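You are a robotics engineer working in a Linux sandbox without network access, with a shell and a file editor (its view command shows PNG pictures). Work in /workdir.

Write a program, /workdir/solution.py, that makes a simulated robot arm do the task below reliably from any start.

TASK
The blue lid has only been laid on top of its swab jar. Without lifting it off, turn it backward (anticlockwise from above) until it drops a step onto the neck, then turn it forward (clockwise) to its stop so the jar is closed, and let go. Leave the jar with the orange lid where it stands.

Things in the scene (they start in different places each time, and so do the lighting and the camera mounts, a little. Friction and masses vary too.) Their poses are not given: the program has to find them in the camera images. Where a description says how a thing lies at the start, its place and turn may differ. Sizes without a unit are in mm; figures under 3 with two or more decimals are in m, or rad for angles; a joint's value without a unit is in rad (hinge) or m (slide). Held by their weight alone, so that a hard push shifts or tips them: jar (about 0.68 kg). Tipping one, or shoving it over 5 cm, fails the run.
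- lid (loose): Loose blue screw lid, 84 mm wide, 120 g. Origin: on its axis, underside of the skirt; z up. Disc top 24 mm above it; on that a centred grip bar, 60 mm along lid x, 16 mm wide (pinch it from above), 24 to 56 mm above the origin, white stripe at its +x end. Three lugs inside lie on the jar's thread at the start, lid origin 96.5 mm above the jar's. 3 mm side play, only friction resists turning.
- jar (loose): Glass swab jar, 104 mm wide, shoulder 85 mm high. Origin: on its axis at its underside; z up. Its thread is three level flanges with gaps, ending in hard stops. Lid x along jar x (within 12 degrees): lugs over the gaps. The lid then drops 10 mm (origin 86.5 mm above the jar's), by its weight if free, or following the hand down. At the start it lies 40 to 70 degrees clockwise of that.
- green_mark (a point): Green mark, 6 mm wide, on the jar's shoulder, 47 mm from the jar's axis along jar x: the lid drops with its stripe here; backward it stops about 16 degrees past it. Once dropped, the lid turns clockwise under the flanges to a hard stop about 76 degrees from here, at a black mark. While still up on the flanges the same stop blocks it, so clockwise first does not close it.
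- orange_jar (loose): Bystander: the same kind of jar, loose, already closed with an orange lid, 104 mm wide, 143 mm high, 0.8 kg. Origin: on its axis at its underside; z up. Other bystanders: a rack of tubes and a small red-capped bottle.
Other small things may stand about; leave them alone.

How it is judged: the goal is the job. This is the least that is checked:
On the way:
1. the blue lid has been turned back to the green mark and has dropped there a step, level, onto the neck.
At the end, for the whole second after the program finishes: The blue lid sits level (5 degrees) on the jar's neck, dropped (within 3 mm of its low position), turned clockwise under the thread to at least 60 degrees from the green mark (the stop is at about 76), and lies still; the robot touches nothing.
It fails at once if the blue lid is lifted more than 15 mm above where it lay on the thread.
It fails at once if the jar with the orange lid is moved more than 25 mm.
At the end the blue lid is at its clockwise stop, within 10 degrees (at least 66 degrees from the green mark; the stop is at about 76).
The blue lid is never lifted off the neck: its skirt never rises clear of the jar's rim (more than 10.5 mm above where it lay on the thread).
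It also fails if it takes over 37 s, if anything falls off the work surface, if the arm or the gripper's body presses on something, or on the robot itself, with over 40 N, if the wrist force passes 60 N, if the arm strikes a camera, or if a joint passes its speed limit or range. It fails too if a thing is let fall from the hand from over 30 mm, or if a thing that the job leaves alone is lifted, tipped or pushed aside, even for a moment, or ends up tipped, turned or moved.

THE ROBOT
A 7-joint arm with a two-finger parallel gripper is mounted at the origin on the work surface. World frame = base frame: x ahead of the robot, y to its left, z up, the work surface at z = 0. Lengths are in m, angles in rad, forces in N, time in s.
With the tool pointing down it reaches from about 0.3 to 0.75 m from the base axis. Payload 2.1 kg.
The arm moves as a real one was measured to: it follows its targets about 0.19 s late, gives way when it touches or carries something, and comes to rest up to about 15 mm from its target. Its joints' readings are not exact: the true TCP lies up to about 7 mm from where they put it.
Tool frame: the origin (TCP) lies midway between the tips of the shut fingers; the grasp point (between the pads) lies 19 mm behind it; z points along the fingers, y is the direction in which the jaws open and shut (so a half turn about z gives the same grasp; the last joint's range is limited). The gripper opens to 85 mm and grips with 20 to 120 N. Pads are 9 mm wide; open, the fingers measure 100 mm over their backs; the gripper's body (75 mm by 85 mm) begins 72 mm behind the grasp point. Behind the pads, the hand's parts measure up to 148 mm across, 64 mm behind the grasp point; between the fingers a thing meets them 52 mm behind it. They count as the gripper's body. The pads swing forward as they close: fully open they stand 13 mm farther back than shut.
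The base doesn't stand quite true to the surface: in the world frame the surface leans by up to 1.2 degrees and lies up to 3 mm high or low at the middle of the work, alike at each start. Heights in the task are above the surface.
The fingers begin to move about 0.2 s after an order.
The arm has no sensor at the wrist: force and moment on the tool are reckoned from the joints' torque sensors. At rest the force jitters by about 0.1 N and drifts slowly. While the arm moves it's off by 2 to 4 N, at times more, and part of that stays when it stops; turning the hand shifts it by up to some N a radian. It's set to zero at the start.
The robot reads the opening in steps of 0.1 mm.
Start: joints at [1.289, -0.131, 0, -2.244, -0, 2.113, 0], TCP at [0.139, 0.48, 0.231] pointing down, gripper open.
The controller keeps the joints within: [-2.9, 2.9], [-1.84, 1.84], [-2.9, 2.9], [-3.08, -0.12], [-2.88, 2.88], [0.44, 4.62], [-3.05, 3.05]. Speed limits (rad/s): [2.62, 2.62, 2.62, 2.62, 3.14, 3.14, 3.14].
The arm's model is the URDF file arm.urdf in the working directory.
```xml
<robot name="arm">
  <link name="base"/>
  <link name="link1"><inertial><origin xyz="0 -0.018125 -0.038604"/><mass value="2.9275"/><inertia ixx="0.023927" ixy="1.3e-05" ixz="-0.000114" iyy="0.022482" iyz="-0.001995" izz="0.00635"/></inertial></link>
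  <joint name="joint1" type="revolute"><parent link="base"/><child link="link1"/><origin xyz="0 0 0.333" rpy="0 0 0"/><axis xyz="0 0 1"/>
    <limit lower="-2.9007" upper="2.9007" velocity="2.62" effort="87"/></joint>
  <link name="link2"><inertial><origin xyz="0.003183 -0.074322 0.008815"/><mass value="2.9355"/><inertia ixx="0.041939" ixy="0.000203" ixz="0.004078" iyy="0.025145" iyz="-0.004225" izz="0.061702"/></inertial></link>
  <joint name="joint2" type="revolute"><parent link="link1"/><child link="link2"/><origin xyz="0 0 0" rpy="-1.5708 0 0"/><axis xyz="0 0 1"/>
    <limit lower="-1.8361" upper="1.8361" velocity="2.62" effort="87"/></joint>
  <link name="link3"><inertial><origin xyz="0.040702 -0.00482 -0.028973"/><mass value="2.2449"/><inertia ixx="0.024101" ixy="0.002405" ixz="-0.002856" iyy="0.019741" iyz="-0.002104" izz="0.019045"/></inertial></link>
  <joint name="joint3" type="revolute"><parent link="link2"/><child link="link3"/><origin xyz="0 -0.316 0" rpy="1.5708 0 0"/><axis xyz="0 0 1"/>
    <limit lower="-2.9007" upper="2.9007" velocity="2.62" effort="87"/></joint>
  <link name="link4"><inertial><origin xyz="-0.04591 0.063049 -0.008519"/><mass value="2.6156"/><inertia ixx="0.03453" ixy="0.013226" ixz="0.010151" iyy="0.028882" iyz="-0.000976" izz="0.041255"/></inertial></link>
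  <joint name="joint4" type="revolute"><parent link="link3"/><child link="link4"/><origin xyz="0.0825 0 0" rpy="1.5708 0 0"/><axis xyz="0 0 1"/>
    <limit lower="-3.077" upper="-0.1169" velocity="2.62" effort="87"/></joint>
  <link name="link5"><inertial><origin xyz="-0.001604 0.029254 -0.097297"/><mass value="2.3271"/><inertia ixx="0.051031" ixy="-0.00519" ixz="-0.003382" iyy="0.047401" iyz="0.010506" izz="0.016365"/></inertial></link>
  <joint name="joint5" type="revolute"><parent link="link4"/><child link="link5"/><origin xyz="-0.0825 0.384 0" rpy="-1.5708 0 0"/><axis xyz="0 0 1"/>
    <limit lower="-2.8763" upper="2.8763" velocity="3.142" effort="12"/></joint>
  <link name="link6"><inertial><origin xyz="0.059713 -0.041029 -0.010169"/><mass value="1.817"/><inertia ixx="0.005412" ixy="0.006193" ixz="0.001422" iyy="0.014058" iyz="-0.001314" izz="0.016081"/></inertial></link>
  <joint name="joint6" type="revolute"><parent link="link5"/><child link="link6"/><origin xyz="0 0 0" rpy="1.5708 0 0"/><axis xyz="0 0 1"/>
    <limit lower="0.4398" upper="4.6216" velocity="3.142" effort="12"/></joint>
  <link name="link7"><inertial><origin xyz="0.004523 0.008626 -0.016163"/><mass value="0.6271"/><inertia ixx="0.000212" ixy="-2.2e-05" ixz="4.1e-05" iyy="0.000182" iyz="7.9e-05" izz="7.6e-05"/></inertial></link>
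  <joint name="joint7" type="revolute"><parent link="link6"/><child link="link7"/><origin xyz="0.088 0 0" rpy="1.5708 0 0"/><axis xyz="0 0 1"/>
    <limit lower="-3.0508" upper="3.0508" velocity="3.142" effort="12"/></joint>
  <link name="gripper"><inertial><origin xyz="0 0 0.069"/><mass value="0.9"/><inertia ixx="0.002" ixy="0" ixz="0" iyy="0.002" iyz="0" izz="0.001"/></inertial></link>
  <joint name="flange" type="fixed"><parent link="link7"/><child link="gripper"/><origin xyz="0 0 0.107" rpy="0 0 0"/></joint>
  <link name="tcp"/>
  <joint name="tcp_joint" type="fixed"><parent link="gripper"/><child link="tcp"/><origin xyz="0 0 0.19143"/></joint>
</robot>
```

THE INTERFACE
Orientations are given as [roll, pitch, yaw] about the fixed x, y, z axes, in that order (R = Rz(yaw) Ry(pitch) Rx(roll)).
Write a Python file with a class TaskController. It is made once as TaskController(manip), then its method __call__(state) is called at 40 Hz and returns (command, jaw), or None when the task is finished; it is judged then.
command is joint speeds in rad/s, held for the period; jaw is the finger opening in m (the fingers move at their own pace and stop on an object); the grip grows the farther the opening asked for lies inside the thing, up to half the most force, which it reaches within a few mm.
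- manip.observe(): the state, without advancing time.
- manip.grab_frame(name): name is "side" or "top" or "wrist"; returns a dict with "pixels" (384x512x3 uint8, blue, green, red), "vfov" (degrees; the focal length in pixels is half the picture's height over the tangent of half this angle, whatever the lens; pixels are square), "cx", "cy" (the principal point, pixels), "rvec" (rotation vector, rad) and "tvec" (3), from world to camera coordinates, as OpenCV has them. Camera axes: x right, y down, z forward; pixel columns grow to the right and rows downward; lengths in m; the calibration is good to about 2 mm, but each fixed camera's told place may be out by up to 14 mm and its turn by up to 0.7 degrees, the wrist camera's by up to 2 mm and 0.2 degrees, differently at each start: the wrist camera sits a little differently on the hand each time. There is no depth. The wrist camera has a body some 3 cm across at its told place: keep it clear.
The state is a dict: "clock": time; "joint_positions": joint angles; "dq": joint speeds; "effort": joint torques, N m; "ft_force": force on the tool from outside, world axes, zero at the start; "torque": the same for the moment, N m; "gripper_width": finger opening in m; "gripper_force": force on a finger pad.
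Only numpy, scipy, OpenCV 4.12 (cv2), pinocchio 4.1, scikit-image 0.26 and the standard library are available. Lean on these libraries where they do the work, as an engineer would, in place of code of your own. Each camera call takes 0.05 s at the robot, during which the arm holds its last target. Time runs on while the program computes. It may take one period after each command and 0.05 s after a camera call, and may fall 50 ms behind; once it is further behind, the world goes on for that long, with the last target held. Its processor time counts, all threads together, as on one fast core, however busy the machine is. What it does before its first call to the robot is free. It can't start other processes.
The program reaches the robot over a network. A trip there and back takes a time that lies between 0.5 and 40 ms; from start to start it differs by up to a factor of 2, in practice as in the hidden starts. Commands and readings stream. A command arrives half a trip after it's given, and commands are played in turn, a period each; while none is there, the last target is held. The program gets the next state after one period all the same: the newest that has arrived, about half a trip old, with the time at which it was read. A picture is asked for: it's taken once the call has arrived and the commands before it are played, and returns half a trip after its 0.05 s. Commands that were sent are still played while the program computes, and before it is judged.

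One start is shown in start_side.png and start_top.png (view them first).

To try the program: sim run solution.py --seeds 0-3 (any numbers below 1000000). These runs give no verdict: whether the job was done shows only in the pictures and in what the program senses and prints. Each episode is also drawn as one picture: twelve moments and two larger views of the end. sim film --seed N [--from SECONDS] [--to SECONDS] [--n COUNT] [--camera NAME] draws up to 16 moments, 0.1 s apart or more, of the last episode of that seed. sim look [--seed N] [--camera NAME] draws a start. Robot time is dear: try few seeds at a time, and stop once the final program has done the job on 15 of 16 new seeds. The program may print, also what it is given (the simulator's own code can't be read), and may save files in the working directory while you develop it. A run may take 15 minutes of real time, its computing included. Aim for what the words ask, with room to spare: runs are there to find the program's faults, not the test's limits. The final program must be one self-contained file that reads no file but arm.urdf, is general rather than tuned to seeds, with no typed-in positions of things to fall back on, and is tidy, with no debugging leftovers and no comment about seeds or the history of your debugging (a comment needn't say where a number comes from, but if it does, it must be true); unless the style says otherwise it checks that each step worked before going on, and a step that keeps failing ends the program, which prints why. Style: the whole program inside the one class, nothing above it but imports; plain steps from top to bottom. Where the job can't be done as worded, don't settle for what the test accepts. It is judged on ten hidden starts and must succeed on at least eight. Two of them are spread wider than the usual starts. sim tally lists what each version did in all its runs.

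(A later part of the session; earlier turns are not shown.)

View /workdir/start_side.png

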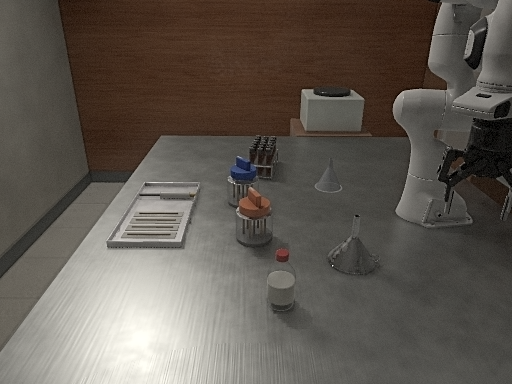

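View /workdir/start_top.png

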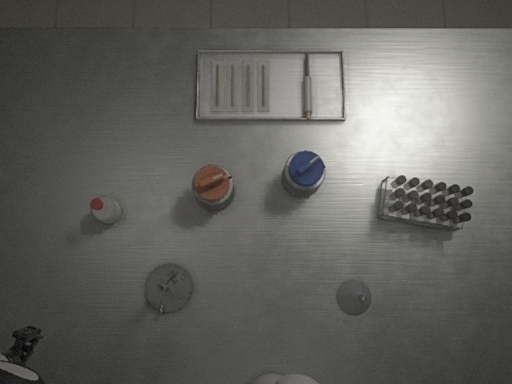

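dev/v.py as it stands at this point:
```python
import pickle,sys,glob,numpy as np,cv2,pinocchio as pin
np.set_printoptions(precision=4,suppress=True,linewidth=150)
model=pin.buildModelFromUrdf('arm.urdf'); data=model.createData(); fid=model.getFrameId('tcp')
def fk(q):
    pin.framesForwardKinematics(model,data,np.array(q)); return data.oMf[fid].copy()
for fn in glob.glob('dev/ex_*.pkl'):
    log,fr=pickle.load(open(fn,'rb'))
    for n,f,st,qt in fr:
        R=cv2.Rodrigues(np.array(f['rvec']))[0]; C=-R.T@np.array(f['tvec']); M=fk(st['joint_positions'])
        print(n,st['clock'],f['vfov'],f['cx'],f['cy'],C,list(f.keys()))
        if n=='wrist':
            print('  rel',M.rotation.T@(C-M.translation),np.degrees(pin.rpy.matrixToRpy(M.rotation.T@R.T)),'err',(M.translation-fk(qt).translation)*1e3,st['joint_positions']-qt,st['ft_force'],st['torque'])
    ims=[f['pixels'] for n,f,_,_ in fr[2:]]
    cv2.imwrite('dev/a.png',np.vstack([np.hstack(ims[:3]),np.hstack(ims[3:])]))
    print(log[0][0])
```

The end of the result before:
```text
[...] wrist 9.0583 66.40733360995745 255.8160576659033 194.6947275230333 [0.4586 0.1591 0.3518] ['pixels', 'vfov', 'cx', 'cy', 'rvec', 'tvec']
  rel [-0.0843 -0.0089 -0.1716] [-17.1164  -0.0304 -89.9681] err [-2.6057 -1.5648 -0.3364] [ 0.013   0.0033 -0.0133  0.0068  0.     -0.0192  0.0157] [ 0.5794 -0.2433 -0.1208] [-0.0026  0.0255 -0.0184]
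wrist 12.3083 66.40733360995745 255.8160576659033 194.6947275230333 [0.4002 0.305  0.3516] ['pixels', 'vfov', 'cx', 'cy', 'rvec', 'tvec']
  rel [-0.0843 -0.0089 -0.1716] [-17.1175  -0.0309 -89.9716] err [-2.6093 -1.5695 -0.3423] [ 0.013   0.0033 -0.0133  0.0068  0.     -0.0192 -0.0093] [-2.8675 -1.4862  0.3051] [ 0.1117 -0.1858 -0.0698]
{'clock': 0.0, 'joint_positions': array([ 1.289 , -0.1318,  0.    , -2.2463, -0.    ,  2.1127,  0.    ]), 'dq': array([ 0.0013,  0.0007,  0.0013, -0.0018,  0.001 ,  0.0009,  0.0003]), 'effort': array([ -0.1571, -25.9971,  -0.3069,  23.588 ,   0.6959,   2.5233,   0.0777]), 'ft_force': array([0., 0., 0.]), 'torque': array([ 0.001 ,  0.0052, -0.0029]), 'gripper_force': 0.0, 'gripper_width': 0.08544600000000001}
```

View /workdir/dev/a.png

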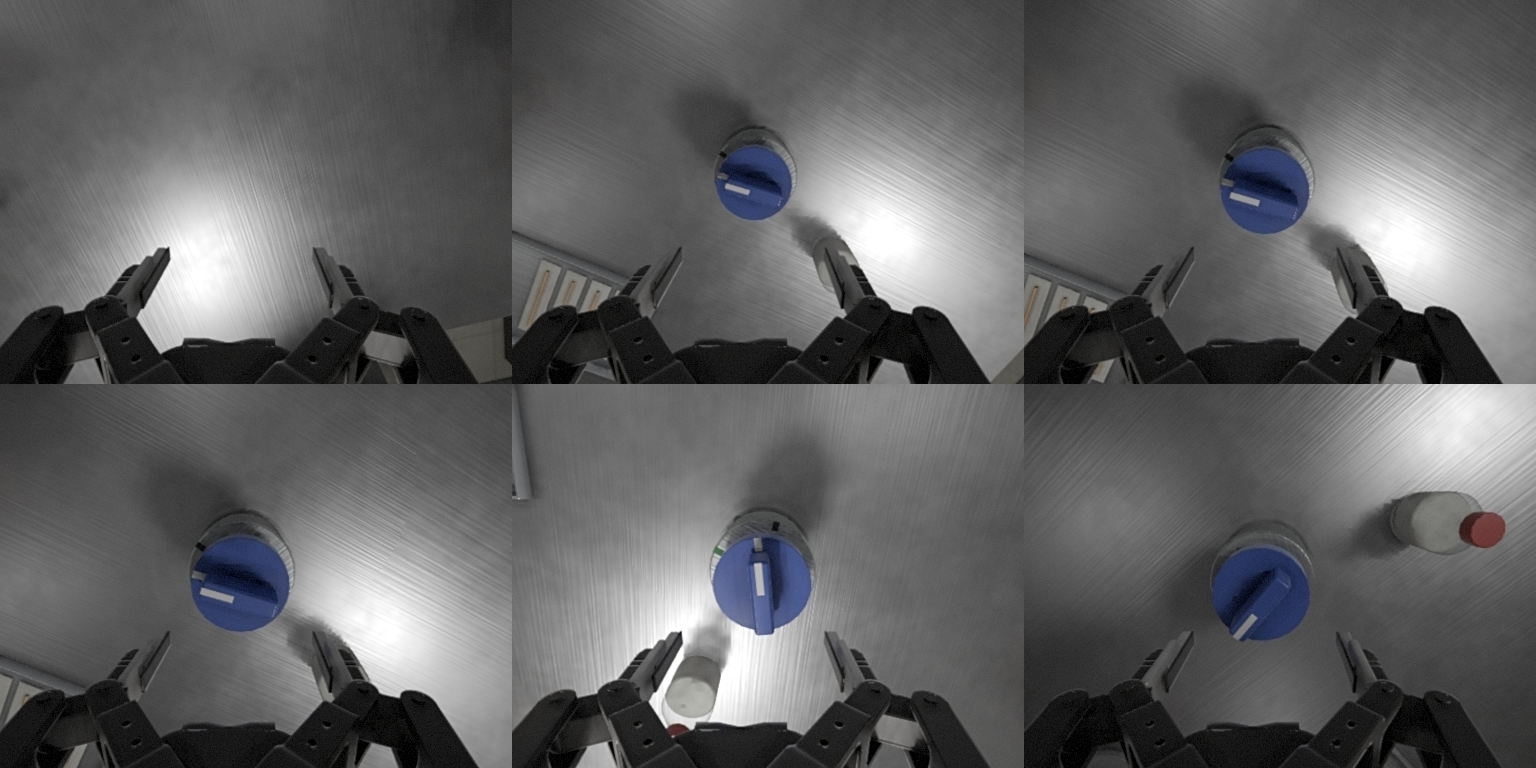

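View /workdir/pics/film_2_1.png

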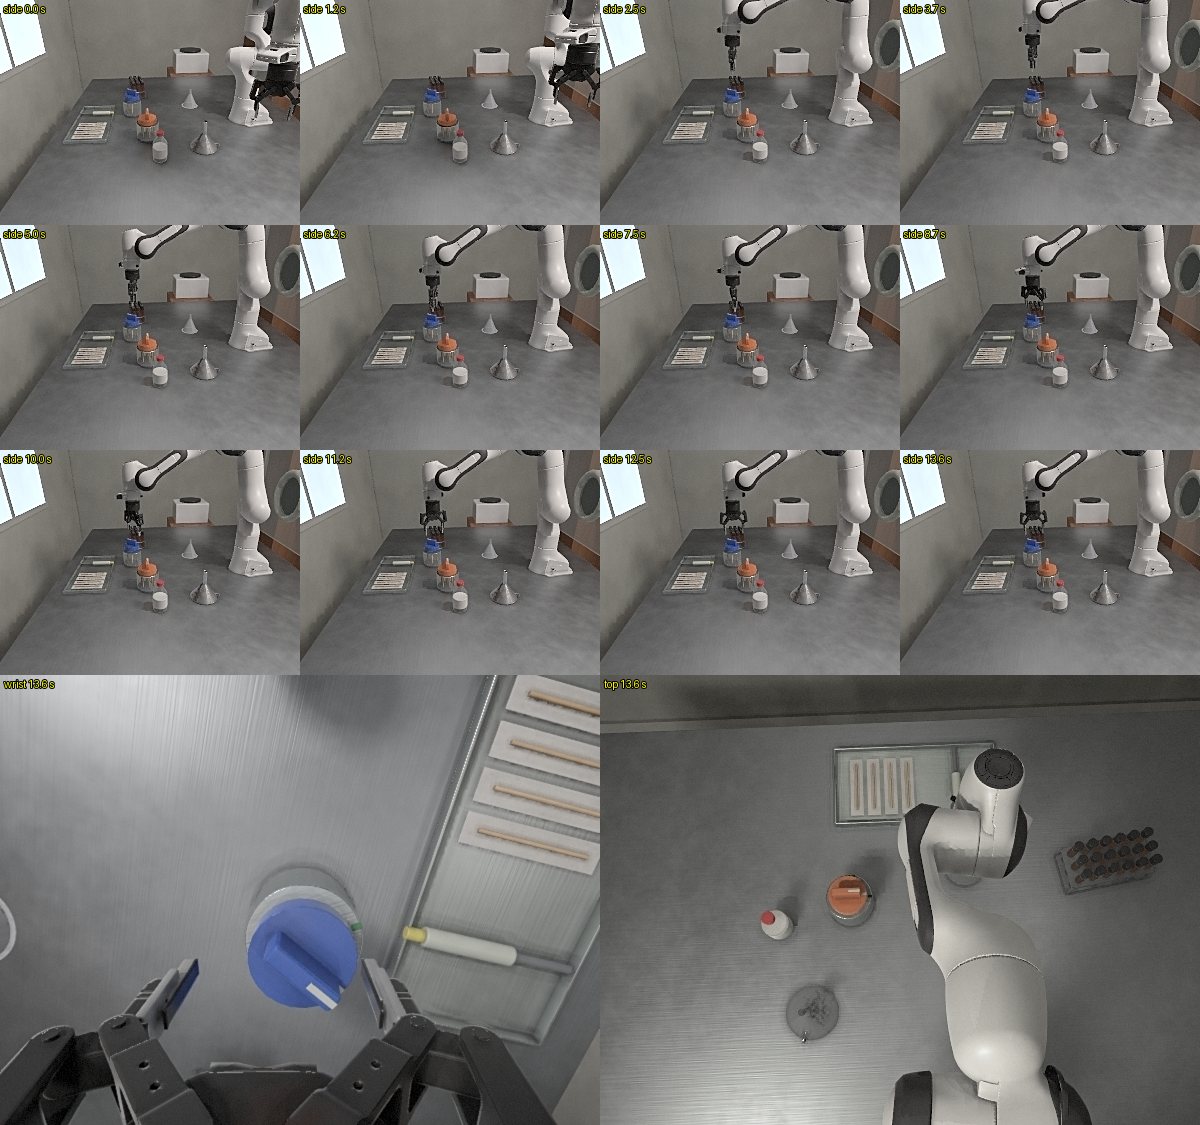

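```bash
cd /workdir; cat > dev/v2.py <<'E'
exec(open('dev/v.py').read().split('for fn')[0])
log,fr=pickle.load(open(glob.glob('dev/ex_*.pkl')[0],'rb'))
a=[cv2.resize(fr[i][1]['pixels'][110:270,165:325],None,fx=4,fy=4,interpolation=cv2.INTER_NEAREST) for i in (5,6)]
cv2.imwrite('dev/a.png',np.hstack(a))
im=fr[6][1]['pixels']; print(im[195,192:210]); print(im[164:172,207]); print(im[195,238:256])
for st,q in log[::8]:
    print('%.2f'%st['clock'],((st['joint_positions']-q)*1e3).round(0),((fk(st['joint_positions']).translation-fk(q).translation)*1e3).round(1),st['ft_force'].round(1),st['torque'].round(2),st['effort'][6].round(3))
E
python dev/v2.py; python -c "import matplotlib"
```

View /workdir/dev/a.png

```text
[[208 209 209]
 [205 206 206]
 [206 206 207]
 [203 203 203]
 [208 208 208]
 [207 205 205]
 [190 185 184]
 [203 192 190]
 [188 169 165]
 [152 125 118]
 [139 104  96]
 [147 106  96]
 [151 107  96]
 [151 105  94]
 [154 107  96]
 [152 105  93]
 [152 105  93]
 [151 104  92]]
[[132 146 130]
 [ 86 104  82]
 [ 79 102  75]
 [ 80 106  75]
 [ 80 104  74]
 [ 78  99  72]
 [ 90 105  83]
 [140 148 132]]
[[130  80  66]
 [139  88  74]
 [144  96  83]
 [137  94  83]
 [135 100  92]
 [162 137 132]
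 [190 176 174]
 [193 187 186]
 [186 184 185]
 [183 183 185]
 [187 185 186]
 [193 186 185]
 [186 170 167]
 [148 121 115]
 [124  87  77]
 [131  85  73]
 [134  85  71]
 [129  80  66]]
0.00 [-0.  0.  0. -0.  0.  0. -0.] [-0. -0. -0.] [0. 0. 0.] [ 0.    0.01 -0.  ] 0.078
0.35 [ -0.  12.  -0. -23.   0.  34.  -0.] [ -0.2  -0.6 -13.5] [ 0.  -0.1 -0. ] [-0.01  0.02 -0.02] 0.081
0.55 [ -0.  34.   0. -61.   0.  97.  -0.] [  0.5   1.7 -36.8] [-0.1 -0.4 -0.7] [ 0.   -0.02 -0.03] 0.016
0.75 [  0.  21.  -0. -30.   0.  58.  -0.] [  1.2   4.2 -19.7] [ 0.8 -0.5 -0.2] [ 0.04  0.07 -0.02] 0.089
0.95 [ 10.   0.  -0. -12.   0.  28.  -0.] [-3.6  4.8 -3.4] [-0.2 -0.7  0.4] [ 0.01  0.02 -0.05] 0.059
1.15 [ 50.  -5.  -1. -14.   0.  23.  -0.] [-23.1   9.3  -1.8] [-1.2 -1.2  0.6] [ 0.03  0.02 -0.1 ] 0.201
1.35 [101. -14.  -3. -18.   0.  18.  -0.] [-46.1  17.6   0.3] [-1.2  0.2  0.1] [ 0.02  0.07 -0.01] 0.244
1.55 [142. -23.  -7. -23.   0.  11.  -0.] [-62.2  28.1   1.7] [-0.7 -0.7 -0. ] [ 0.09  0.05 -0.1 ] 0.001
1.75 [164. -28. -11. -27.  -0.   3.  -0.] [-67.5  38.7   1.4] [-0.9 -1.3 -1.1] [ 0.17  0.05 -0.15] -0.17
1.95 [161. -27. -13. -25.   0.  -5.  -0.] [-60.7  45.5   1.3] [-0.5  0.1 -0.8] [ 0.1  -0.01 -0.05] -0.156
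2.15 [135. -23. -14. -21.   0. -12.  -0.] [-46.1  42.2   0.9] [-0.6 -1.3  0.3] [ 0.03 -0.12 -0.13] -0.334
2.35 [ 92. -18. -15. -18.   0. -12.  -0.] [-29.5  28.6  -0. ] [-0.3 -1.7  0.2] [ 0.03 -0.13 -0.12] -0.317
2.55 [ 46. -14. -15. -16.   0. -11.  -0.] [-15.6  10.2  -1.2] [-0.9 -1.4 -1.3] [ 0.09 -0.08 -0.12] -0.251
2.75 [ 17. -12. -15. -15.   0. -10.   0.] [-7.8 -2.7 -1.8] [ 0.1 -1.8  0.7] [-0.03 -0.09 -0.05] -0.081
2.95 [ 13. -12. -14. -15.   0. -10.  -0.] [-6.8 -4.3 -1.8] [-0.6 -1.4  0.4] [ 0.06 -0.05 -0.07] -0.024
3.15 [ 13. -12. -14. -15.   0. -10.  -0.] [-6.8 -4.3 -1.8] [-0.4 -1.4  0.4] [ 0.06 -0.04 -0.07] -0.003
3.35 [ 13. -12. -14. -15.   0. -10.  -0.] [-6.8 -4.3 -1.8] [-0.4 -1.5  0.4] [ 0.08 -0.04 -0.08] -0.032
3.61 [ 13. -13. -14. -14.   0. -12.  -0.] [-6.8 -4.3 -1. ] [-0.5 -1.5  0.4] [ 0.07 -0.05 -0.06] -0.045
3.81 [ 13. -20. -14.   0.   0. -33.   0.] [-6.9 -4.3  7.8] [-0.7 -1.4  0.9] [ 0.04 -0.06 -0.09] -0.052
4.01 [ 13. -26. -14.  26.   0. -63.  -0.] [-4.5 -3.1 20. ] [-0.2 -1.6  1.4] [ 0.04 -0.06 -0.07] -0.005
4.21 [ 13. -19. -14.  33.   0. -64.   0.] [-2.3 -1.9 19.3] [-1.5 -1.1  1.5] [-0.01 -0.12 -0.15] -0.077
4.41 [ 13.  -4. -14.  19.   0. -39.   0.] [-2.1 -1.9  7.2] [ 1.1 -1.   0.8] [-0.01 -0.01  0.06] 0.122
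4.61 [ 13.   5. -14.   8.   0. -21.   0.] [-2.5 -2.1 -0.5] [ 0.1 -0.6  1.2] [-0.05 -0.06 -0.  ] 0.05
4.81 [ 13.   5. -14.   8.   0. -19.  -0.] [-2.3 -2.  -0.6] [ 0.4 -0.5  1.3] [-0.03 -0.05 -0.  ] 0.049
5.01 [ 13.   5. -14.   8.   0. -19.   0.] [-2.2 -2.  -0.6] [ 0.4 -0.7  1.5] [-0.04 -0.05  0.01] 0.092
5.21 [ 13.   5. -14.   8.   0. -19.  -0.] [-2.2 -2.  -0.6] [ 0.4 -0.7  1.6] [-0.05 -0.04  0.01] 0.064
5.46 [ 13.  -0. -14.  13.   0. -30.   0.] [-2.3 -2.   3.6] [ 0.4 -0.6  1.4] [-0.03 -0.05  0.  ] 0.073
5.66 [ 13. -16. -14.  24.   0. -53.   0.] [-2.2 -2.  14.3] [ 0.1 -0.8  1.9] [-0.03 -0.05 -0.01] 0.043
5.86 [ 13. -19. -14.  21.   0. -52.   0.] [-2.4 -2.1 14.7] [-0.7 -1.6  1.5] [-0.01 -0.07 -0.09] -0.046
6.06 [ 13.  -4. -14.  10.   0. -29.  -0.] [-2.7 -2.3  3.8] [-1.  -0.9  0.2] [ 0.05 -0.07 -0.09] -0.006
6.26 [ 13.   3. -14.   7.   0. -20.   0.] [-2.6 -2.2 -0.4] [-0.4 -1.   0.3] [ 0.05 -0.05 -0.07] -0.028
6.46 [ 13.   3. -14.   7.   0. -19.   0.] [-2.4 -2.1 -0.4] [-0.6 -1.2  0.4] [ 0.08 -0.05 -0.07] -0.013
6.66 [ 13.   3. -14.   7.   0. -19.  -0.] [-2.4 -2.1 -0.4] [-0.6 -1.3  0.5] [ 0.08 -0.04 -0.08] -0.022
6.91 [ 13.   3. -14.   7.   0. -19.   6.] [-2.4 -2.1 -0.3] [-0.6 -1.2  0.4] [ 0.07 -0.04 -0.07] -0.028
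7.11 [ 13.   3. -14.   7.   0. -19.  83.] [-2.4 -2.  -0.4] [-0.7 -1.3  0.5] [ 0.06 -0.06 -0.09] -0.523
7.31 [ 13.   3. -13.   7.   0. -19. 207.] [-2.6 -1.6 -0.3] [-1.4 -1.3  0.6] [ 0.06 -0.09 -0.14] -0.612
7.51 [ 13.   3. -13.   7.   0. -19. 303.] [-2.6 -1.6 -0.3] [-1.2 -1.  -0.5] [ 0.08 -0.05 -0.13] -0.634
7.71 [ 13.   3. -13.   7.   0. -19. 329.] [-2.6 -1.6 -0.3] [-0.1 -1.5 -1.1] [ 0.11  0.04 -0.09] -0.488
7.91 [ 13.   3. -13.   7.   0. -19. 271.] [-2.6 -1.6 -0.3] [ 0.1 -1.2 -0.4] [ 0.06  0.03 -0.1 ] -0.426
8.11 [ 13.   3. -13.   7.   0. -19. 158.] [-2.6 -1.6 -0.3] [ 0.6 -0.1  1. ] [-0.02 -0.06 -0.  ] -0.224
8.31 [ 13.   3. -13.   7.   0. -19.  55.] [-2.6 -1.6 -0.3] [-0.1  0.3 -0.3] [-0.03 -0.01  0.01] -0.25
8.51 [ 13.   3. -13.   7.   0. -19.  23.] [-2.6 -1.6 -0.3] [ 0.6 -0.1 -0.1] [-0.03  0.01 -0.  ] -0.308
8.71 [ 13.   3. -13.   7.   0. -19.  17.] [-2.6 -1.6 -0.3] [ 0.5 -0.2 -0.1] [-0.03  0.01 -0.02] -0.301
8.91 [ 13.   3. -13.   7.   0. -19.  16.] [-2.6 -1.6 -0.3] [ 0.6 -0.2 -0.1] [-0.01  0.02 -0.02] -0.355
9.16 [ 13.   3. -13.   7.   0. -19.  13.] [-2.6 -1.6 -0.3] [ 0.7 -0.3 -0.2] [-0.02  0.02 -0.03] -0.315
9.36 [ 13.   3. -13.   7.   0. -19. -27.] [-2.6 -1.6 -0.3] [ 0.7 -0.3 -0.2] [-0.01  0.02 -0.02] 0.093
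9.56 [  13.    3.  -13.    7.    0.  -19. -117.] [-2.6 -1.6 -0.3] [-0.  -0.8  0.3] [ 0.   -0.04 -0.06] 0.364
9.76 [  13.    3.  -13.    7.    0.  -19. -213.] [-2.6 -1.6 -0.3] [ 0.1 -0.   0.5] [-0.02 -0.04  0.01] 0.458
9.96 [  13.    3.  -13.    7.    0.  -19. -300.] [-2.6 -1.6 -0.3] [-0.1 -1.  -0.8] [ 0.05  0.05 -0.06] 0.404
10.16 [  13.    3.  -13.    7.    0.  -19. -365.] [-2.6 -1.6 -0.3] [ 0.  -0.9 -0.6] [ 0.07  0.03 -0.06] 0.385
10.36 [  13.    3.  -13.    7.    0.  -19. -397.] [-2.6 -1.6 -0.3] [-0.4 -1.6 -0.3] [ 0.1  -0.02 -0.1 ] 0.347
10.56 [  13.    3.  -13.    7.    0.  -19. -389.] [-2.6 -1.6 -0.3] [-1.7 -2.   0.2] [ 0.11 -0.1  -0.18] 0.256
10.76 [  13.    3.  -13.    7.    0.  -19. -345.] [-2.6 -1.6 -0.3] [-1.3 -2.1 -0.3] [ 0.16 -0.09 -0.1 ] 0.218
10.96 [  13.    3.  -13.    7.    0.  -19. -270.] [-2.6 -1.6 -0.3] [-1.6 -2.5 -0.2] [ 0.19 -0.12 -0.05] 0.232
11.16 [  13.    3.  -13.    7.    0.  -19. -178.] [-2.6 -1.6 -0.3] [-2.2 -0.8  0.4] [ 0.09 -0.14 -0.1 ] 0.154
11.36 [ 13.   3. -13.   7.   0. -19. -90.] [-2.6 -1.6 -0.3] [-3.2 -1.4  0.7] [ 0.08 -0.17 -0.11] 0.139
11.56 [ 13.   3. -13.   7.   0. -19. -30.] [-2.6 -1.6 -0.3] [-3.5 -1.5  0.3] [ 0.11 -0.21 -0.11] 0.155
11.76 [ 13.   3. -13.   7.   0. -19. -13.] [-2.6 -1.6 -0.3] [-3.1 -1.4  0.3] [ 0.11 -0.19 -0.09] 0.207
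11.96 [ 13.   3. -13.   7.   0. -19. -10.] [-2.6 -1.6 -0.3] [-3.  -1.4  0.4] [ 0.1  -0.19 -0.09] 0.205
12.16 [ 13.   3. -13.   7.   0. -19.  -9.] [-2.6 -1.6 -0.3] [-3.  -1.5  0.3] [ 0.11 -0.19 -0.09] 0.211
Traceback (most recent call last):
  File "<string>", line 1, in <module>
    import matplotlib
ModuleNotFoundError: No module named 'matplotlib'
```

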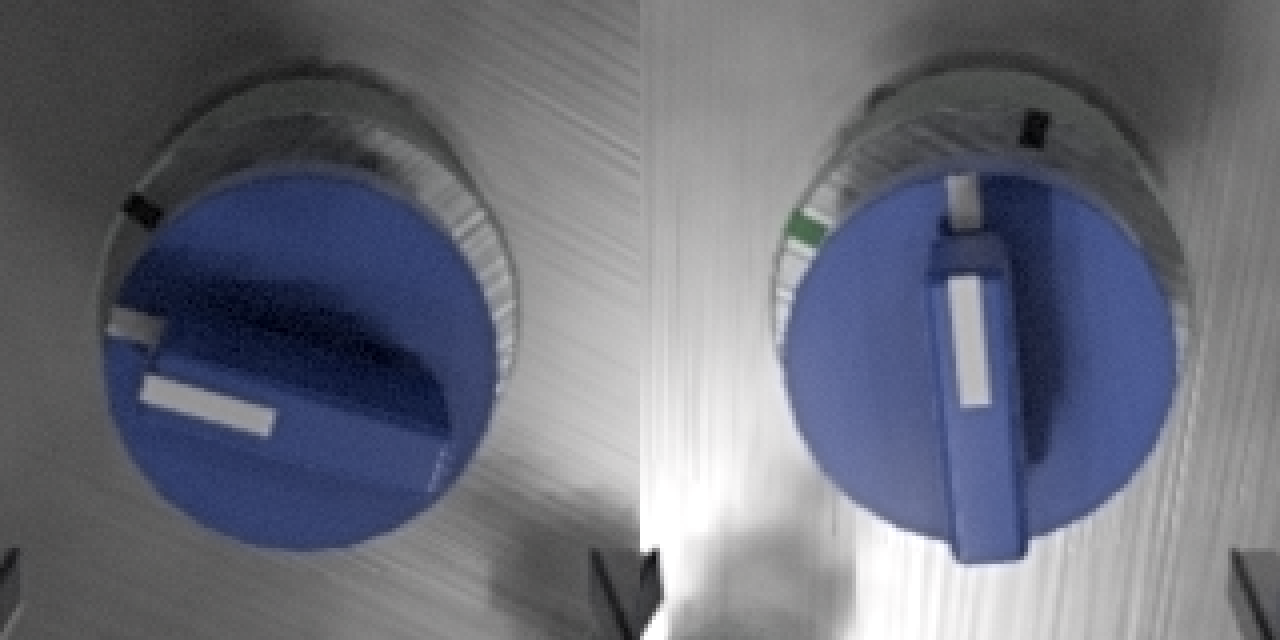

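```bash
cd /workdir; cat > solution.py <<'E'
import cv2
import numpy as np
import pinocchio as pin
from scipy.optimize import least_squares
from skimage.measure import find_contours


class TaskController:
    """Closes the blue-lidded jar: back to the green mark, let it drop, forward to the stop.

    The job is the generator _job(), which yields once a control period. Angles are
    anticlockwise from above. A lid's position is that of its origin.
    """

    DT = 0.025
    LAG = 0.19                  # the arm follows its targets this late
    TIME_LIMIT = 36.0

    LID_RADIUS = 0.042
    DISC_TOP = 0.024            # above the lid's origin
    BAR_TOP = 0.056
    LID_HIGH = 0.0965           # the lid's origin above the jar's, on the thread
    DROP = 0.010
    SHOULDER = 0.085
    MARK_RADIUS = 0.047
    STOP = np.radians(76)       # clockwise from the green mark

    TRAVEL_Z = 0.26             # TCP heights above the surface
    LOOK_Z = 0.20
    HOVER = 0.075               # TCP heights above the lid's origin
    GRASP = 0.034
    JAW_OPEN = 0.085
    JAW_CLEAR = 0.045
    JAW_GRIP = 0.008

    def __init__(self, manip):
        self.manip = manip
        self.model = pin.buildModelFromUrdf("arm.urdf")
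        self.data = self.model.createData()
        self.tcp = self.model.getFrameId("tcp")
        self.state = None
        self.sent = None            # joint target that the commands so far add up to
        self.goal = None            # joints where the arm should be
        self.past_goals = []
        self.trim = np.zeros(7)     # added to the goal to overcome the joints' friction
        self.jaw = self.JAW_OPEN
        self.steps = self._job()

    def __call__(self, state):
        self.state = state
        if self.sent is None:
            self.sent = np.array(state["joint_positions"], float)
            self.goal = self.sent.copy()
        try:
            self._check(state["clock"] < self.TIME_LIMIT, "out of time")
            next(self.steps)
        except StopIteration:
            return None
        except RuntimeError as why:
            print(f"Stopped: {why}")
            return None
        speed = np.clip((self.goal + self.trim - self.sent) / self.DT, -2.2, 2.2)
        self.sent += speed * self.DT
        return speed, self.jaw

    # ------------------------------------------------------------------ the job

    def _job(self):
        # 1. Find the lid from the top camera and bring the wrist camera over it.
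        lid = self._find_lid_from_top()
        yaw = np.arctan2(lid[1], lid[0])
        pose = self._hand()
        camera = pose.actInv(self._grab("wrist")["place"])
        yield from self._move([*pose.translation[:2], self.TRAVEL_Z], self._yaw(pose))
        yield from self._move(self._tcp_for_camera(camera, lid, yaw, self.TRAVEL_Z), yaw)
        yield from self._wait(0.3)
        lid, stripe = self._measure_lid(self._grab("wrist"), lid)

        # 2. The lid hides the far side of the shoulder, so look from the marks' side.
        side = stripe + np.radians(20)
        spot = lid + 0.045 * self._heading(side)
        yaw = self._nearest_yaw([side + np.pi / 2, side - np.pi / 2], yaw)
        yield from self._move(self._tcp_for_camera(camera, spot, yaw, self.LOOK_Z, 0.03), yaw)
        yield from self._wait(0.4)
        view = self._grab("wrist")
        lid, stripe = self._measure_lid(view, lid)
        shoulder = lid[2] - self.LID_HIGH + self.SHOULDER
        green = stripe + self._wrap(self._measure_green(view, lid, shoulder) - stripe)
        print(f"Lid at {lid.round(4)}, {np.degrees(green - stripe):.1f} deg from the green mark")
        self._check(np.radians(25) < green - stripe < np.radians(85),
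                    "the green mark is not where it should be beside the stripe")

        # 3. Of the two ways round to hold the bar, take the one that suits the last joint.
        middle = green - self.STOP / 2
        offset = self._nearest_yaw([middle, middle + np.pi], np.arctan2(lid[1], lid[0])) - middle
        yield from self._move(lid + [0, 0, self.HOVER], stripe + offset)
        yield from self._settle()
        lid, stripe = self._look_again(lid, stripe)
        on_thread = lid[2]

        # 4. Turn back to the green mark and let go, so that the lid drops.
        for past_mark in np.radians([2, 9, -5]):
            yield from self._turn_lid(lid, stripe + offset, green + past_mark + offset)
            lid, stripe = self._look_again(lid, stripe)
            print(f"Turned back to {np.degrees(stripe - green):+.1f} deg, "
                  f"lid {1000 * (on_thread - lid[2]):.1f} mm lower")
            if on_thread - lid[2] > 0.65 * self.DROP:
                break
        else:
            raise RuntimeError("the lid does not drop at the green mark")

        # 5. Turn forward to the stop.
        yield from self._turn_lid(lid, stripe + offset, green - self.STOP - np.radians(8) + offset)
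        lid, stripe = self._look_again(lid, stripe)
        print(f"Turned on to {np.degrees(stripe - green):+.1f} deg, "
              f"lid {1000 * (on_thread - lid[2]):.1f} mm lower")
        yield from self._move(self._tcp_for_camera(camera, spot, yaw, self.LOOK_Z, 0.03), yaw)
        yield from self._wait(0.4)
        view = self._grab("wrist")
        lid, stripe = self._measure_lid(view, lid)
        g2 = self._measure_green(view, lid, shoulder)
        print("final", lid, np.degrees(self._wrap(g2 - stripe)), "jar turned", np.degrees(self._wrap(g2 - green)))

    def _turn_lid(self, lid, yaw, end_yaw):
        """From just above the lid: pinch the bar, turn it, let go and rise again."""
        self.jaw = self.JAW_CLEAR
        yield from self._move(lid + [0, 0, self.GRASP], yaw)
        yield from self._settle()
        self.jaw = self.JAW_GRIP
        yield from self._wait(0.9, servo=False)
        width = self.state["gripper_width"]
        self._check(0.012 < width < 0.020, f"the fingers closed to {1000 * width:.1f} mm, not on the bar")
        start = self.goal[6]
        for share in self._ramp(0.5 + abs(end_yaw - yaw) / 0.7):
            self.goal[6] = start - share * (end_yaw - yaw)
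            yield
        yield from self._wait(0.4, servo=False)
        self.jaw = self.JAW_OPEN
        yield from self._wait(0.6, servo=False)
        yield from self._move(lid + [0, 0, self.HOVER], end_yaw)
        yield from self._wait(0.3)

    def _look_again(self, lid, stripe):
        lid, seen = self._measure_lid(self._grab("wrist"), lid)
        return lid, stripe + self._wrap(seen - stripe)

    @staticmethod
    def _check(holds, why):
        if not holds:
            raise RuntimeError(why)

    # ------------------------------------------------------------------ motion

    def _move(self, position, yaw):
        """Brings the hand, pointing down, to a position and a yaw."""
        start = self.goal.copy()
        end = self._solve(position, yaw)
        distance = np.linalg.norm(self._pose(end).translation - self._pose(start).translation)
        seconds = max(0.35 + 2.2 * np.sqrt(distance), 0.35 + np.abs(end - start).max() / 1.2)
        for share in self._ramp(seconds):
            self.goal = start + share * (end - start)
            yield

    def _settle(self):
        """Waits until the hand has come to its goal."""
        yield from self._wait(0.25, servo=False)
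        for _ in range(round(1.5 / self.DT)):
            error = self._error(self._pose(self.goal), self._hand())
            if np.linalg.norm(error[:3]) < 0.001 and np.linalg.norm(error[3:]) < 0.01:
                break
            yield from self._wait(self.DT)
        self._check(np.linalg.norm(error[:3]) < 0.005, "the hand does not come to its goal")

    def _wait(self, seconds, servo=False):
        """Holds the goal."""
        for _ in range(round(seconds / self.DT)):
            if servo:
                error = self._error(self._pose(self.goal), self._hand())
                step = np.linalg.pinv(self._jacobian(self.goal)) @ error
                self.trim = np.clip(self.trim + 4.0 * self.DT * step, -0.05, 0.05)
            yield

    def _ramp(self, seconds):
        """Shares of a smooth move, one a period, ending at 1."""
        count = int(np.ceil(seconds / self.DT))
        return 0.5 - 0.5 * np.cos(np.pi * np.arange(1, count + 1) / count)

    def _solve(self, position, yaw):
        """Joints for the hand pointing down, with the third joint left at zero."""
        target = pin.SE3(pin.rpy.rpyToMatrix(np.pi, 0, yaw), np.array(position, float))
        q = self.goal.copy()
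        q[0] = np.arctan2(position[1], position[0])
        q[6] = self._wrap(q[0] - yaw)
        for _ in range(30):
            error = self._error(target, self._pose(q))
            if np.linalg.norm(error) < 1e-5:
                break
            jacobian = self._jacobian(q)
            jacobian[:, 2] = 0
            q += np.clip(np.linalg.pinv(jacobian) @ error, -0.3, 0.3)
        inside = (q > self.model.lowerPositionLimit + 0.05) & (q < self.model.upperPositionLimit - 0.05)
        self._check(np.linalg.norm(error) < 1e-3 and inside.all(), "the hand cannot reach the lid")
        return q

    def _pose(self, q):
        pin.framesForwardKinematics(self.model, self.data, np.asarray(q, float))
        return self.data.oMf[self.tcp].copy()

    def _hand(self):
        return self._pose(self.state["joint_positions"])

    def _jacobian(self, q):
        return pin.computeFrameJacobian(self.model, self.data, q, self.tcp, pin.LOCAL_WORLD_ALIGNED).copy()

    @staticmethod
    def _error(target, pose):
        return np.r_[target.translation - pose.translation, pin.log3(target.rotation @ pose.rotation.T)]

    def _tcp_for_camera(self, camera, spot, yaw, height, ahead=0.05):
        """Where the TCP must be for the wrist camera to have a spot a little ahead of its foot."""
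        position = spot - pin.rpy.rpyToMatrix(np.pi, 0, yaw) @ (camera + [ahead, 0, 0])
        return [position[0], position[1], height]

    def _nearest_yaw(self, yaws, near):
        return near + min((self._wrap(yaw - near) for yaw in yaws), key=abs)

    @staticmethod
    def _yaw(pose):
        return np.arctan2(pose.rotation[1, 0], pose.rotation[0, 0])

    @staticmethod
    def _heading(angle):
        return np.array([np.cos(angle), np.sin(angle), 0.0])

    @staticmethod
    def _wrap(angle):
        return (angle + np.pi) % (2 * np.pi) - np.pi

    # ------------------------------------------------------------------ vision

    def _grab(self, name):
        """A picture, with the camera's place and the matrix from pixels to world rays."""
        frame = self.manip.grab_frame(name)
        rotation = cv2.Rodrigues(np.array(frame["rvec"], float))[0]
        focal = frame["pixels"].shape[0] / 2 / np.tan(np.radians(frame["vfov"]) / 2)
        lens = np.array([[focal, 0, frame["cx"]], [0, focal, frame["cy"]], [0, 0, 1]])
        return {"image": frame["pixels"].astype(np.float32),
                "place": -rotation.T @ np.ravel(frame["tvec"]),
                "to_ray": rotation.T @ np.linalg.inv(lens)}

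    @staticmethod
    def _on_plane(view, pixels, height):
        """World x, y of pixels (column, row) on a level plane."""
        rays = np.c_[pixels, np.ones(len(pixels))] @ view["to_ray"].T
        return view["place"][:2] + rays[:, :2] / rays[:, 2:] * (height - view["place"][2])

    @staticmethod
    def _plan(view, centre, height):
        """The picture as a plan of a level plane around a centre, and each cell's x, y from there."""
        ticks = np.arange(-0.06, 0.06, 0.0005)
        cells = np.stack(np.meshgrid(ticks, ticks), axis=-1)
        points = np.dstack([cells + centre[:2], np.full(cells.shape[:2], height)])
        pixels = (points - view["place"]) @ np.linalg.inv(view["to_ray"]).T
        pixels = (pixels[..., :2] / pixels[..., 2:]).astype(np.float32)
        return cv2.remap(view["image"], pixels, None, cv2.INTER_LINEAR), cells

    @staticmethod
    def _largest(mask):
        """The largest connected part of a mask."""
        count, labels, stats, _ = cv2.connectedComponentsWithStats(mask.astype(np.uint8))
        return labels == 1 + np.argmax(stats[1:, cv2.CC_STAT_AREA]) if count > 1 else mask

    def _blue(self, view):
        """How blue each pixel is, and the mask of the largest strongly blue patch."""
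        image = cv2.GaussianBlur(view["image"], (0, 0), 0.7)
        blueness = image[..., 0] - image[..., 1:].mean(axis=2)
        return blueness, self._largest((blueness > 12) & (blueness > 0.2 * image[..., 0]))

    def _find_lid_from_top(self):
        view = self._grab("top")
        rows, columns = np.nonzero(self._blue(view)[1])
        self._check(len(rows) > 200, "the top camera sees no blue lid")
        centre = self._on_plane(view, np.c_[columns, rows], self.LID_HIGH + self.DISC_TOP).mean(axis=0)
        return np.r_[centre, self.LID_HIGH]

    def _measure_lid(self, view, guess):
        """The lid's position, from its outline, and its stripe's heading."""
        blueness, patch = self._blue(view)
        self._check(patch.sum() > 1500, "the wrist camera sees no blue lid")
        near = cv2.dilate(patch.astype(np.uint8), np.ones((5, 5), np.uint8))
        outline = max(find_contours(blueness * near, 0.5 * np.median(blueness[patch])), key=len)[:, ::-1]

        def misses(lid):
            """By how much the ray through each outline point passes the lid's cylinder."""
            top = self._on_plane(view, outline, lid[2] + self.DISC_TOP) - lid[:2]
            run = self._on_plane(view, outline, lid[2]) - lid[:2] - top
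            along = np.clip(-(top * run).sum(axis=1) / ((run * run).sum(axis=1) + 1e-12), 0, 1)
            return np.linalg.norm(top + along[:, None] * run, axis=1) - self.LID_RADIUS

        lid = np.r_[self._on_plane(view, outline, guess[2] + self.DISC_TOP).mean(axis=0), guess[2]]
        for scale in (0.002, 0.0004):
            lid = least_squares(misses, lid, loss="cauchy", f_scale=scale, x_scale=0.001).x
        self._check(np.mean(np.abs(misses(lid)) < 0.001) > 0.5, "the blue patch is not shaped like the lid")

        plan, cells = self._plan(view, lid, lid[2] + self.BAR_TOP)
        inside = np.linalg.norm(cells, axis=2) < 0.030
        whiteness = plan[..., 2] / (plan[..., 0] + 1)
        level = (np.median(whiteness[inside]) + 1) / 2
        stripe = cells[self._largest(inside & (whiteness > level))]
        self._check(len(stripe) > 200, "the lid's stripe cannot be seen")
        axis = np.linalg.eigh(np.cov(stripe.T))[1][:, -1]
        axis *= np.sign(axis @ stripe.mean(axis=0))
        self.dbg = (np.mean(np.abs(misses(lid)) < 0.001), len(stripe), stripe.mean(0), np.degrees(np.arctan2(*stripe.mean(0)[::-1])))
        return lid, np.arctan2(axis[1], axis[0])

    def _measure_green(self, view, lid, shoulder):
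        """The heading of the green mark from the jar's axis."""
        plan, cells = self._plan(view, lid, shoulder)
        plan = cv2.GaussianBlur(plan, (0, 0), 1.5)
        ring = np.abs(np.linalg.norm(cells, axis=2) - self.MARK_RADIUS) < 0.008
        greenness = (plan[..., 1] - plan[..., [0, 2]].max(axis=2)) * ring
        self._check(greenness.max() > 8, "the green mark cannot be seen")
        green = cells[self._largest(greenness > greenness.max() / 2)].mean(axis=0)
        self.dbg2 = (greenness.max(), green, np.linalg.norm(green))
        return np.arctan2(green[1], green[0])
E
cat > dev/v3.py <<'E'
exec(open('dev/v.py').read().split('for fn')[0])
sys.path.insert(0,'.')
import solution,time
log,fr=pickle.load(open(glob.glob('dev/ex_*.pkl')[0],'rb'))
class M:
    def grab_frame(s,n): return s.f
m=M(); c=solution.TaskController(m)
m.f=fr[0][1]; g=c._find_lid_from_top(); print(g)
for n,f,st,qt in fr[3:]:
    m.f=f; v=c._grab(n); t=time.time(); lid,s=c._measure_lid(v,g); print(lid,np.degrees(s),c.dbg,time.time()-t)
    try: print('   ',np.degrees(c._measure_green(v,lid,lid[2]-.0115)),c.dbg2)
    except RuntimeError as e: print('   ',e)
E
python dev/v3.py
```

```text
[0.4601 0.2427 0.0965]
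[0.4567 0.2341 0.0862] -79.50680046622557 (np.float64(0.8566978193146417), 644, array([ 0.0031, -0.0161]), np.float64(-79.0573363292058)) 0.027555227279663086
    the green mark cannot be seen
[0.4564 0.2351 0.0866] -79.13404003180551 (np.float64(0.8292682926829268), 632, array([ 0.0032, -0.016 ]), np.float64(-78.6437791376714)) 0.01839447021484375
    the green mark cannot be seen
[0.4565 0.2359 0.0866] 109.75261391947217 (np.float64(0.8401937046004843), 713, array([0.0235, 0.0086]), np.float64(20.014686847991747)) 0.019330739974975586
    the green mark cannot be seen
[0.4522 0.2372 0.0887] -79.66381035899921 (np.float64(0.6827586206896552), 586, array([ 0.0037, -0.0153]), np.float64(-76.53236113457216)) 0.022065401077270508
    -23.01643058659794 (np.float32(25.302742), array([ 0.0448, -0.019 ]), np.float64(0.04864018266909311))
[0.455  0.2317 0.088 ] 29.102675900572724 (np.float64(0.6313465783664459), 1512, array([ 0.0107, -0.0168]), np.float64(-57.55487891684518)) 0.022431135177612305
    the green mark cannot be seen
```

```bash
cd /workdir; cat > dev/v4.py <<'E'
exec(open('dev/v3.py').read().split('for n,f')[0])
from skimage.measure import find_contours
out=[]
for n,f,st,qt in fr[5:8]:
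    m.f=f; v=c._grab(n); lid,s=c._measure_lid(v,g); b,p=c._blue(v)
    K=np.linalg.inv(v['to_ray']); ys,xs=np.nonzero(p); x0,y0=int(xs.mean())-64,int(ys.mean())-64
    col=[]
    for im in (f['pixels'],np.dstack([np.clip(b*4,0,255).astype(np.uint8)]*3)):
        im=cv2.resize(im[y0:y0+128,x0:x0+128],None,fx=4,fy=4,interpolation=cv2.INTER_NEAREST)
        for z,cl in ((0,(0,255,0)),(.024,(0,0,255))):
            for a in np.arange(0,6.28,.1):
                q=K@(lid+[.042*np.cos(a),.042*np.sin(a),z]-v['place']); q=q[:2]/q[2]
                cv2.circle(im,(int((q[0]-x0+.5)*4),int((q[1]-y0+.5)*4)),1,cl,-1)
        col.append(im)
    out.append(np.vstack(col))
cv2.imwrite('dev/a.png',np.hstack(out))
E
python dev/v4.py
```

View /workdir/dev/a.png

```text
[0.4601 0.2427 0.0965]
```

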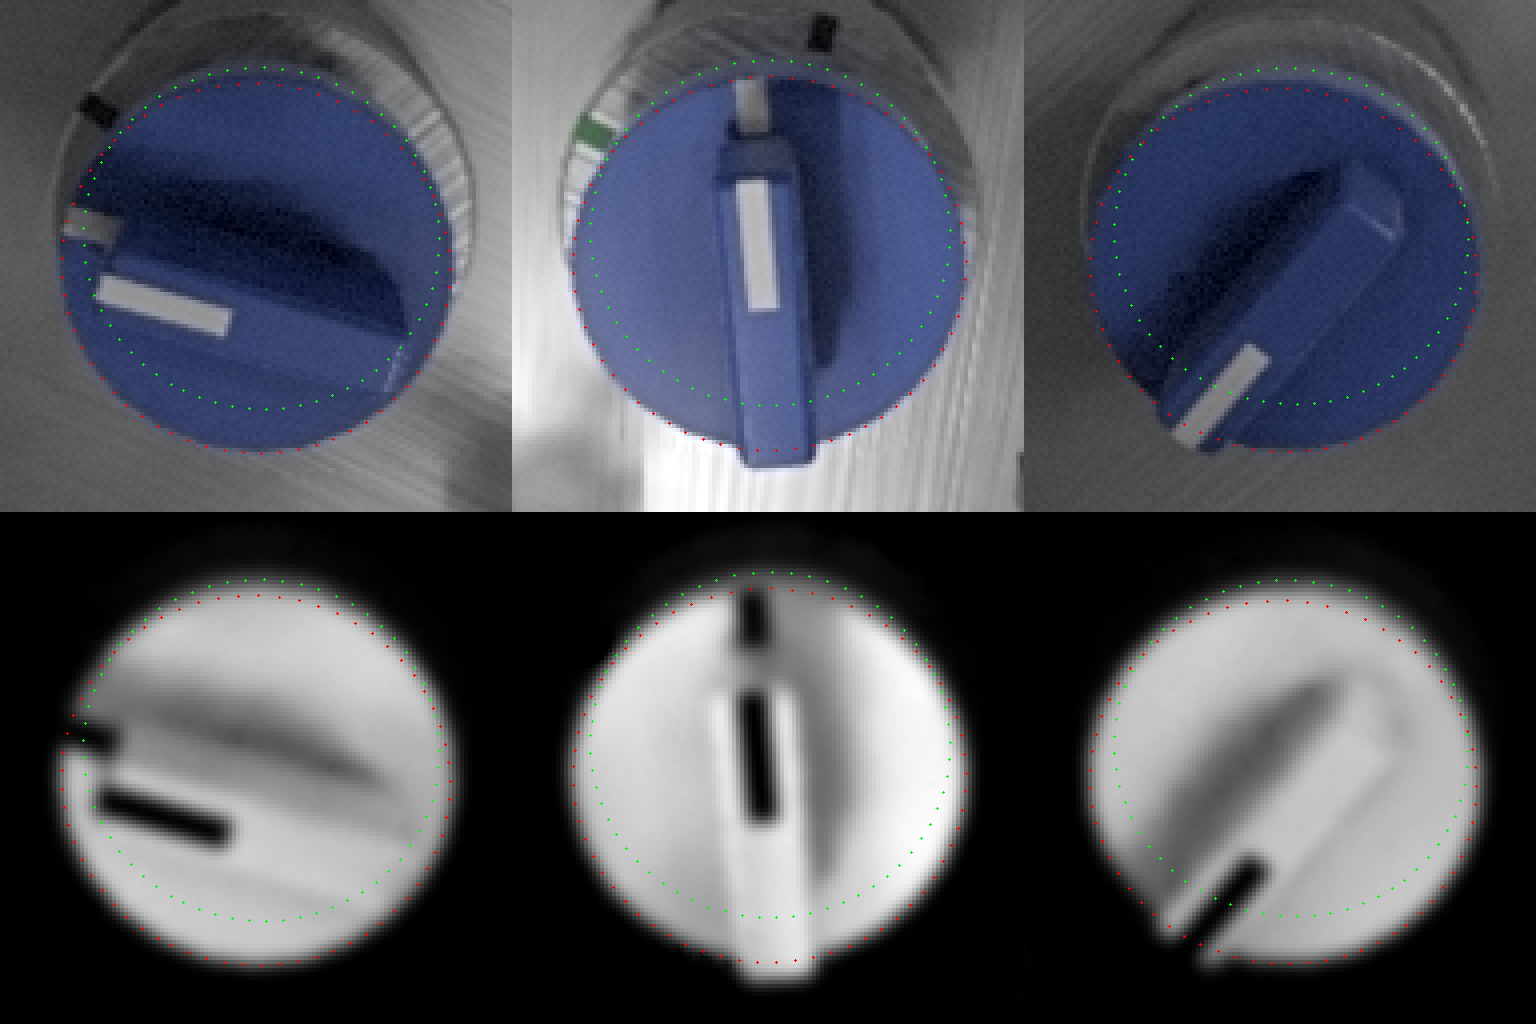

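```bash
cd /workdir; cat > dev/p.py <<'E'
s=open('solution.py').read()
a=s.index('    @staticmethod\n    def _plan(')
s=s[:a]+'''    @staticmethod
    def _to_pixels(view, points, height):
        """Pixels (column, row) of points x, y on a level plane."""
        points = np.concatenate([points, np.full_like(points[..., :1], height)], axis=-1)
        pixels = (points - view["place"]) @ np.linalg.inv(view["to_ray"]).T
        return (pixels[..., :2] / pixels[..., 2:]).astype(np.float32)

    def _sample(self, view, points, height):
        """The picture's colours at a grid of points x, y on a level plane."""
        return cv2.remap(view["image"], self._to_pixels(view, points, height), None, cv2.INTER_LINEAR)

    @staticmethod
    def _grid(xs, ys):
        return np.stack(np.meshgrid(xs, ys), axis=-1)

    @staticmethod
    def _largest(mask):
        """The largest connected part of a mask."""
        count, labels, stats, _ = cv2.connectedComponentsWithStats(mask.astype(np.uint8))
        return labels == 1 + np.argmax(stats[1:, cv2.CC_STAT_AREA]) if count > 1 else mask

    @staticmethod
    def _blueness(colours):
        return colours[..., 0] - colours[..., 1:].mean(axis=-1)

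    def _find_lid(self, view, height):
        """Roughly where the lid is: under the middle of the largest blue patch."""
        image = cv2.GaussianBlur(view["image"], (0, 0), 0.7)
        rows, columns = np.nonzero(self._largest(self._blueness(image) > np.maximum(12, 0.2 * image[..., 0])))
        self._check(len(rows) > 200, "no blue lid can be seen")
        patch = self._on_plane(view, np.c_[columns, rows], height + self.DISC_TOP)
        (x, y), radius = cv2.minEnclosingCircle(patch.astype(np.float32))
        return np.r_[patch.mean(axis=0), height]

    def _measure_lid(self, view, guess):
        """The lid's position, from the edge of its disc, and its stripe's heading."""
        lid = self._find_lid(view, guess[2])
        spokes = self._heading(np.radians(np.arange(0, 360, 2)))[:2].T
        for reach in (0.008, 0.006, 0.005, 0.005):
            # Where the skirt shows below the edge, the blue does not end at the edge.
            clear = spokes[spokes @ (view["place"] - lid)[:2] < self.LID_RADIUS + 0.005]
            radii = self.LID_RADIUS + np.linspace(-reach, reach, 41)
            height = lid[2] + self.DISC_TOP
            blue = self._blueness(self._sample(view, lid[:2] + clear[:, None] * radii[:, None], height))
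            inner, outer = blue[:, :6].mean(axis=1), blue[:, -6:].mean(axis=1)
            sharp = inner - outer > max(0.5 * np.median(inner), 5)
            self._check(sharp.sum() > 50, "the lid's edge cannot be seen")
            filled = (blue.mean(axis=1) - outer)[sharp] / (inner - outer)[sharp]
            points = lid[:2] + clear[sharp] * (radii[0] + 2 * reach * filled[:, None])
            edge = self._to_pixels(view, points, height)

            def misses(place):
                rim = self._on_plane(view, edge, place[2] + self.DISC_TOP)
                return np.linalg.norm(rim - place[:2], axis=1) - self.LID_RADIUS

            fit = least_squares(misses, lid, loss="cauchy", f_scale=reach / 15, x_scale=0.001)
            lid = fit.x
        self._check(np.median(np.abs(fit.fun)) < 0.0007, "the blue patch is not shaped like the lid")
        self.dbg = (np.median(np.abs(fit.fun)), len(fit.fun))
        return lid, self._measure_stripe(view, lid)

    def _measure_stripe(self, view, lid):
        """The heading of the stripe on the bar: a pale line with blue on either side."""
        def red(heading, cells):
            turned = cells @ pin.rpy.rpyToMatrix(0, 0, heading)[:2, :2].T
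            return self._sample(view, lid[:2] + turned, lid[2] + self.BAR_TOP)[..., 2]

        def contrast(heading):
            left, middle, right = red(heading, self._grid(np.linspace(0.008, 0.024, 9), [-0.0055, 0, 0.0055]))
            return np.mean(middle - np.maximum(left, right))

        heading = max(np.radians(np.arange(0, 360, 4)), key=contrast)
        self._check(contrast(heading) > 15, "the lid's stripe cannot be seen")
        along, across = np.linspace(0.008, 0.025, 18), np.linspace(-0.006, 0.006, 25)
        for _ in range(2):
            band = red(heading, self._grid(along, across))
            weights = np.maximum(band - (0.7 * band.min(axis=0) + 0.3 * band.max(axis=0)), 1e-6)
            line = np.polyfit(along, across @ weights / weights.sum(axis=0), 1)
            heading += np.arctan(line[0])
        self.dbg += (contrast(heading), line[1])
        return heading

    def _measure_green(self, view, lid, shoulder):
        """The heading of the green mark from the jar's axis."""
        ticks = np.arange(-0.06, 0.06, 0.0005)
        cells = self._grid(ticks, ticks)
        plan = cv2.GaussianBlur(self._sample(view, lid[:2] + cells, shoulder), (0, 0), 1.5)
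        ring = np.abs(np.linalg.norm(cells, axis=2) - self.MARK_RADIUS) < 0.008
        greenness = (plan[..., 1] - plan[..., [0, 2]].max(axis=2)) * ring
        self._check(greenness.max() > 8, "the green mark cannot be seen")
        green = cells[self._largest(greenness > greenness.max() / 2)].mean(axis=0)
        self.dbg2 = (greenness.max(), green, np.linalg.norm(green))
        return np.arctan2(green[1], green[0])
'''
s=s.replace('np.array([np.cos(angle), np.sin(angle), 0.0])','np.array([np.cos(angle), np.sin(angle), np.zeros_like(angle)])')
s=s.replace('self._find_lid_from_top()','self._find_lid(self._grab("top"), self.LID_HIGH)').replace('from skimage.measure import find_contours\n','')
s=s.replace("        (x, y), radius = cv2.minEnclosingCircle(patch.astype(np.float32))\n","")
open('solution.py','w').write(s)
E
python dev/p.py; sed -i "s/c._find_lid_from_top()/c._find_lid(c._grab('top'),.0965)/" dev/v3.py; python dev/v3.py
```

```text
[0.4601 0.2427 0.0965]
[0.4552 0.2336 0.0889] 280.5177618312098 (np.float64(4.314134176215678e-05), 117, np.float32(97.145615), np.float64(0.0009881835477150666)) 0.017791748046875
    the green mark cannot be seen
[0.4548 0.2346 0.0894] 280.918335328287 (np.float64(6.399351490219557e-05), 121, np.float32(98.98242), np.float64(0.000918481994111165)) 0.015518665313720703
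    the green mark cannot be seen
[0.4545 0.2352 0.0898] 281.08718530780203 (np.float64(8.258647582768536e-05), 121, np.float32(98.24468), np.float64(0.0010075494078179955)) 0.016164302825927734
    the green mark cannot be seen
[0.4525 0.2369 0.0888] 280.3637451770937 (np.float64(7.704111491564983e-05), 120, np.float32(99.34299), np.float64(0.0006509556953299892)) 0.015056371688842773
    -22.814915036235988 (np.float32(25.364967), array([ 0.0445, -0.0187]), np.float64(0.04826746220785201))
[0.4538 0.2333 0.0906] 280.5038954360149 (np.float64(9.155609984133617e-05), 112, np.float32(85.37413), np.float64(0.0006230029283515898)) 0.016782760620117188
    the green mark cannot be seen
```

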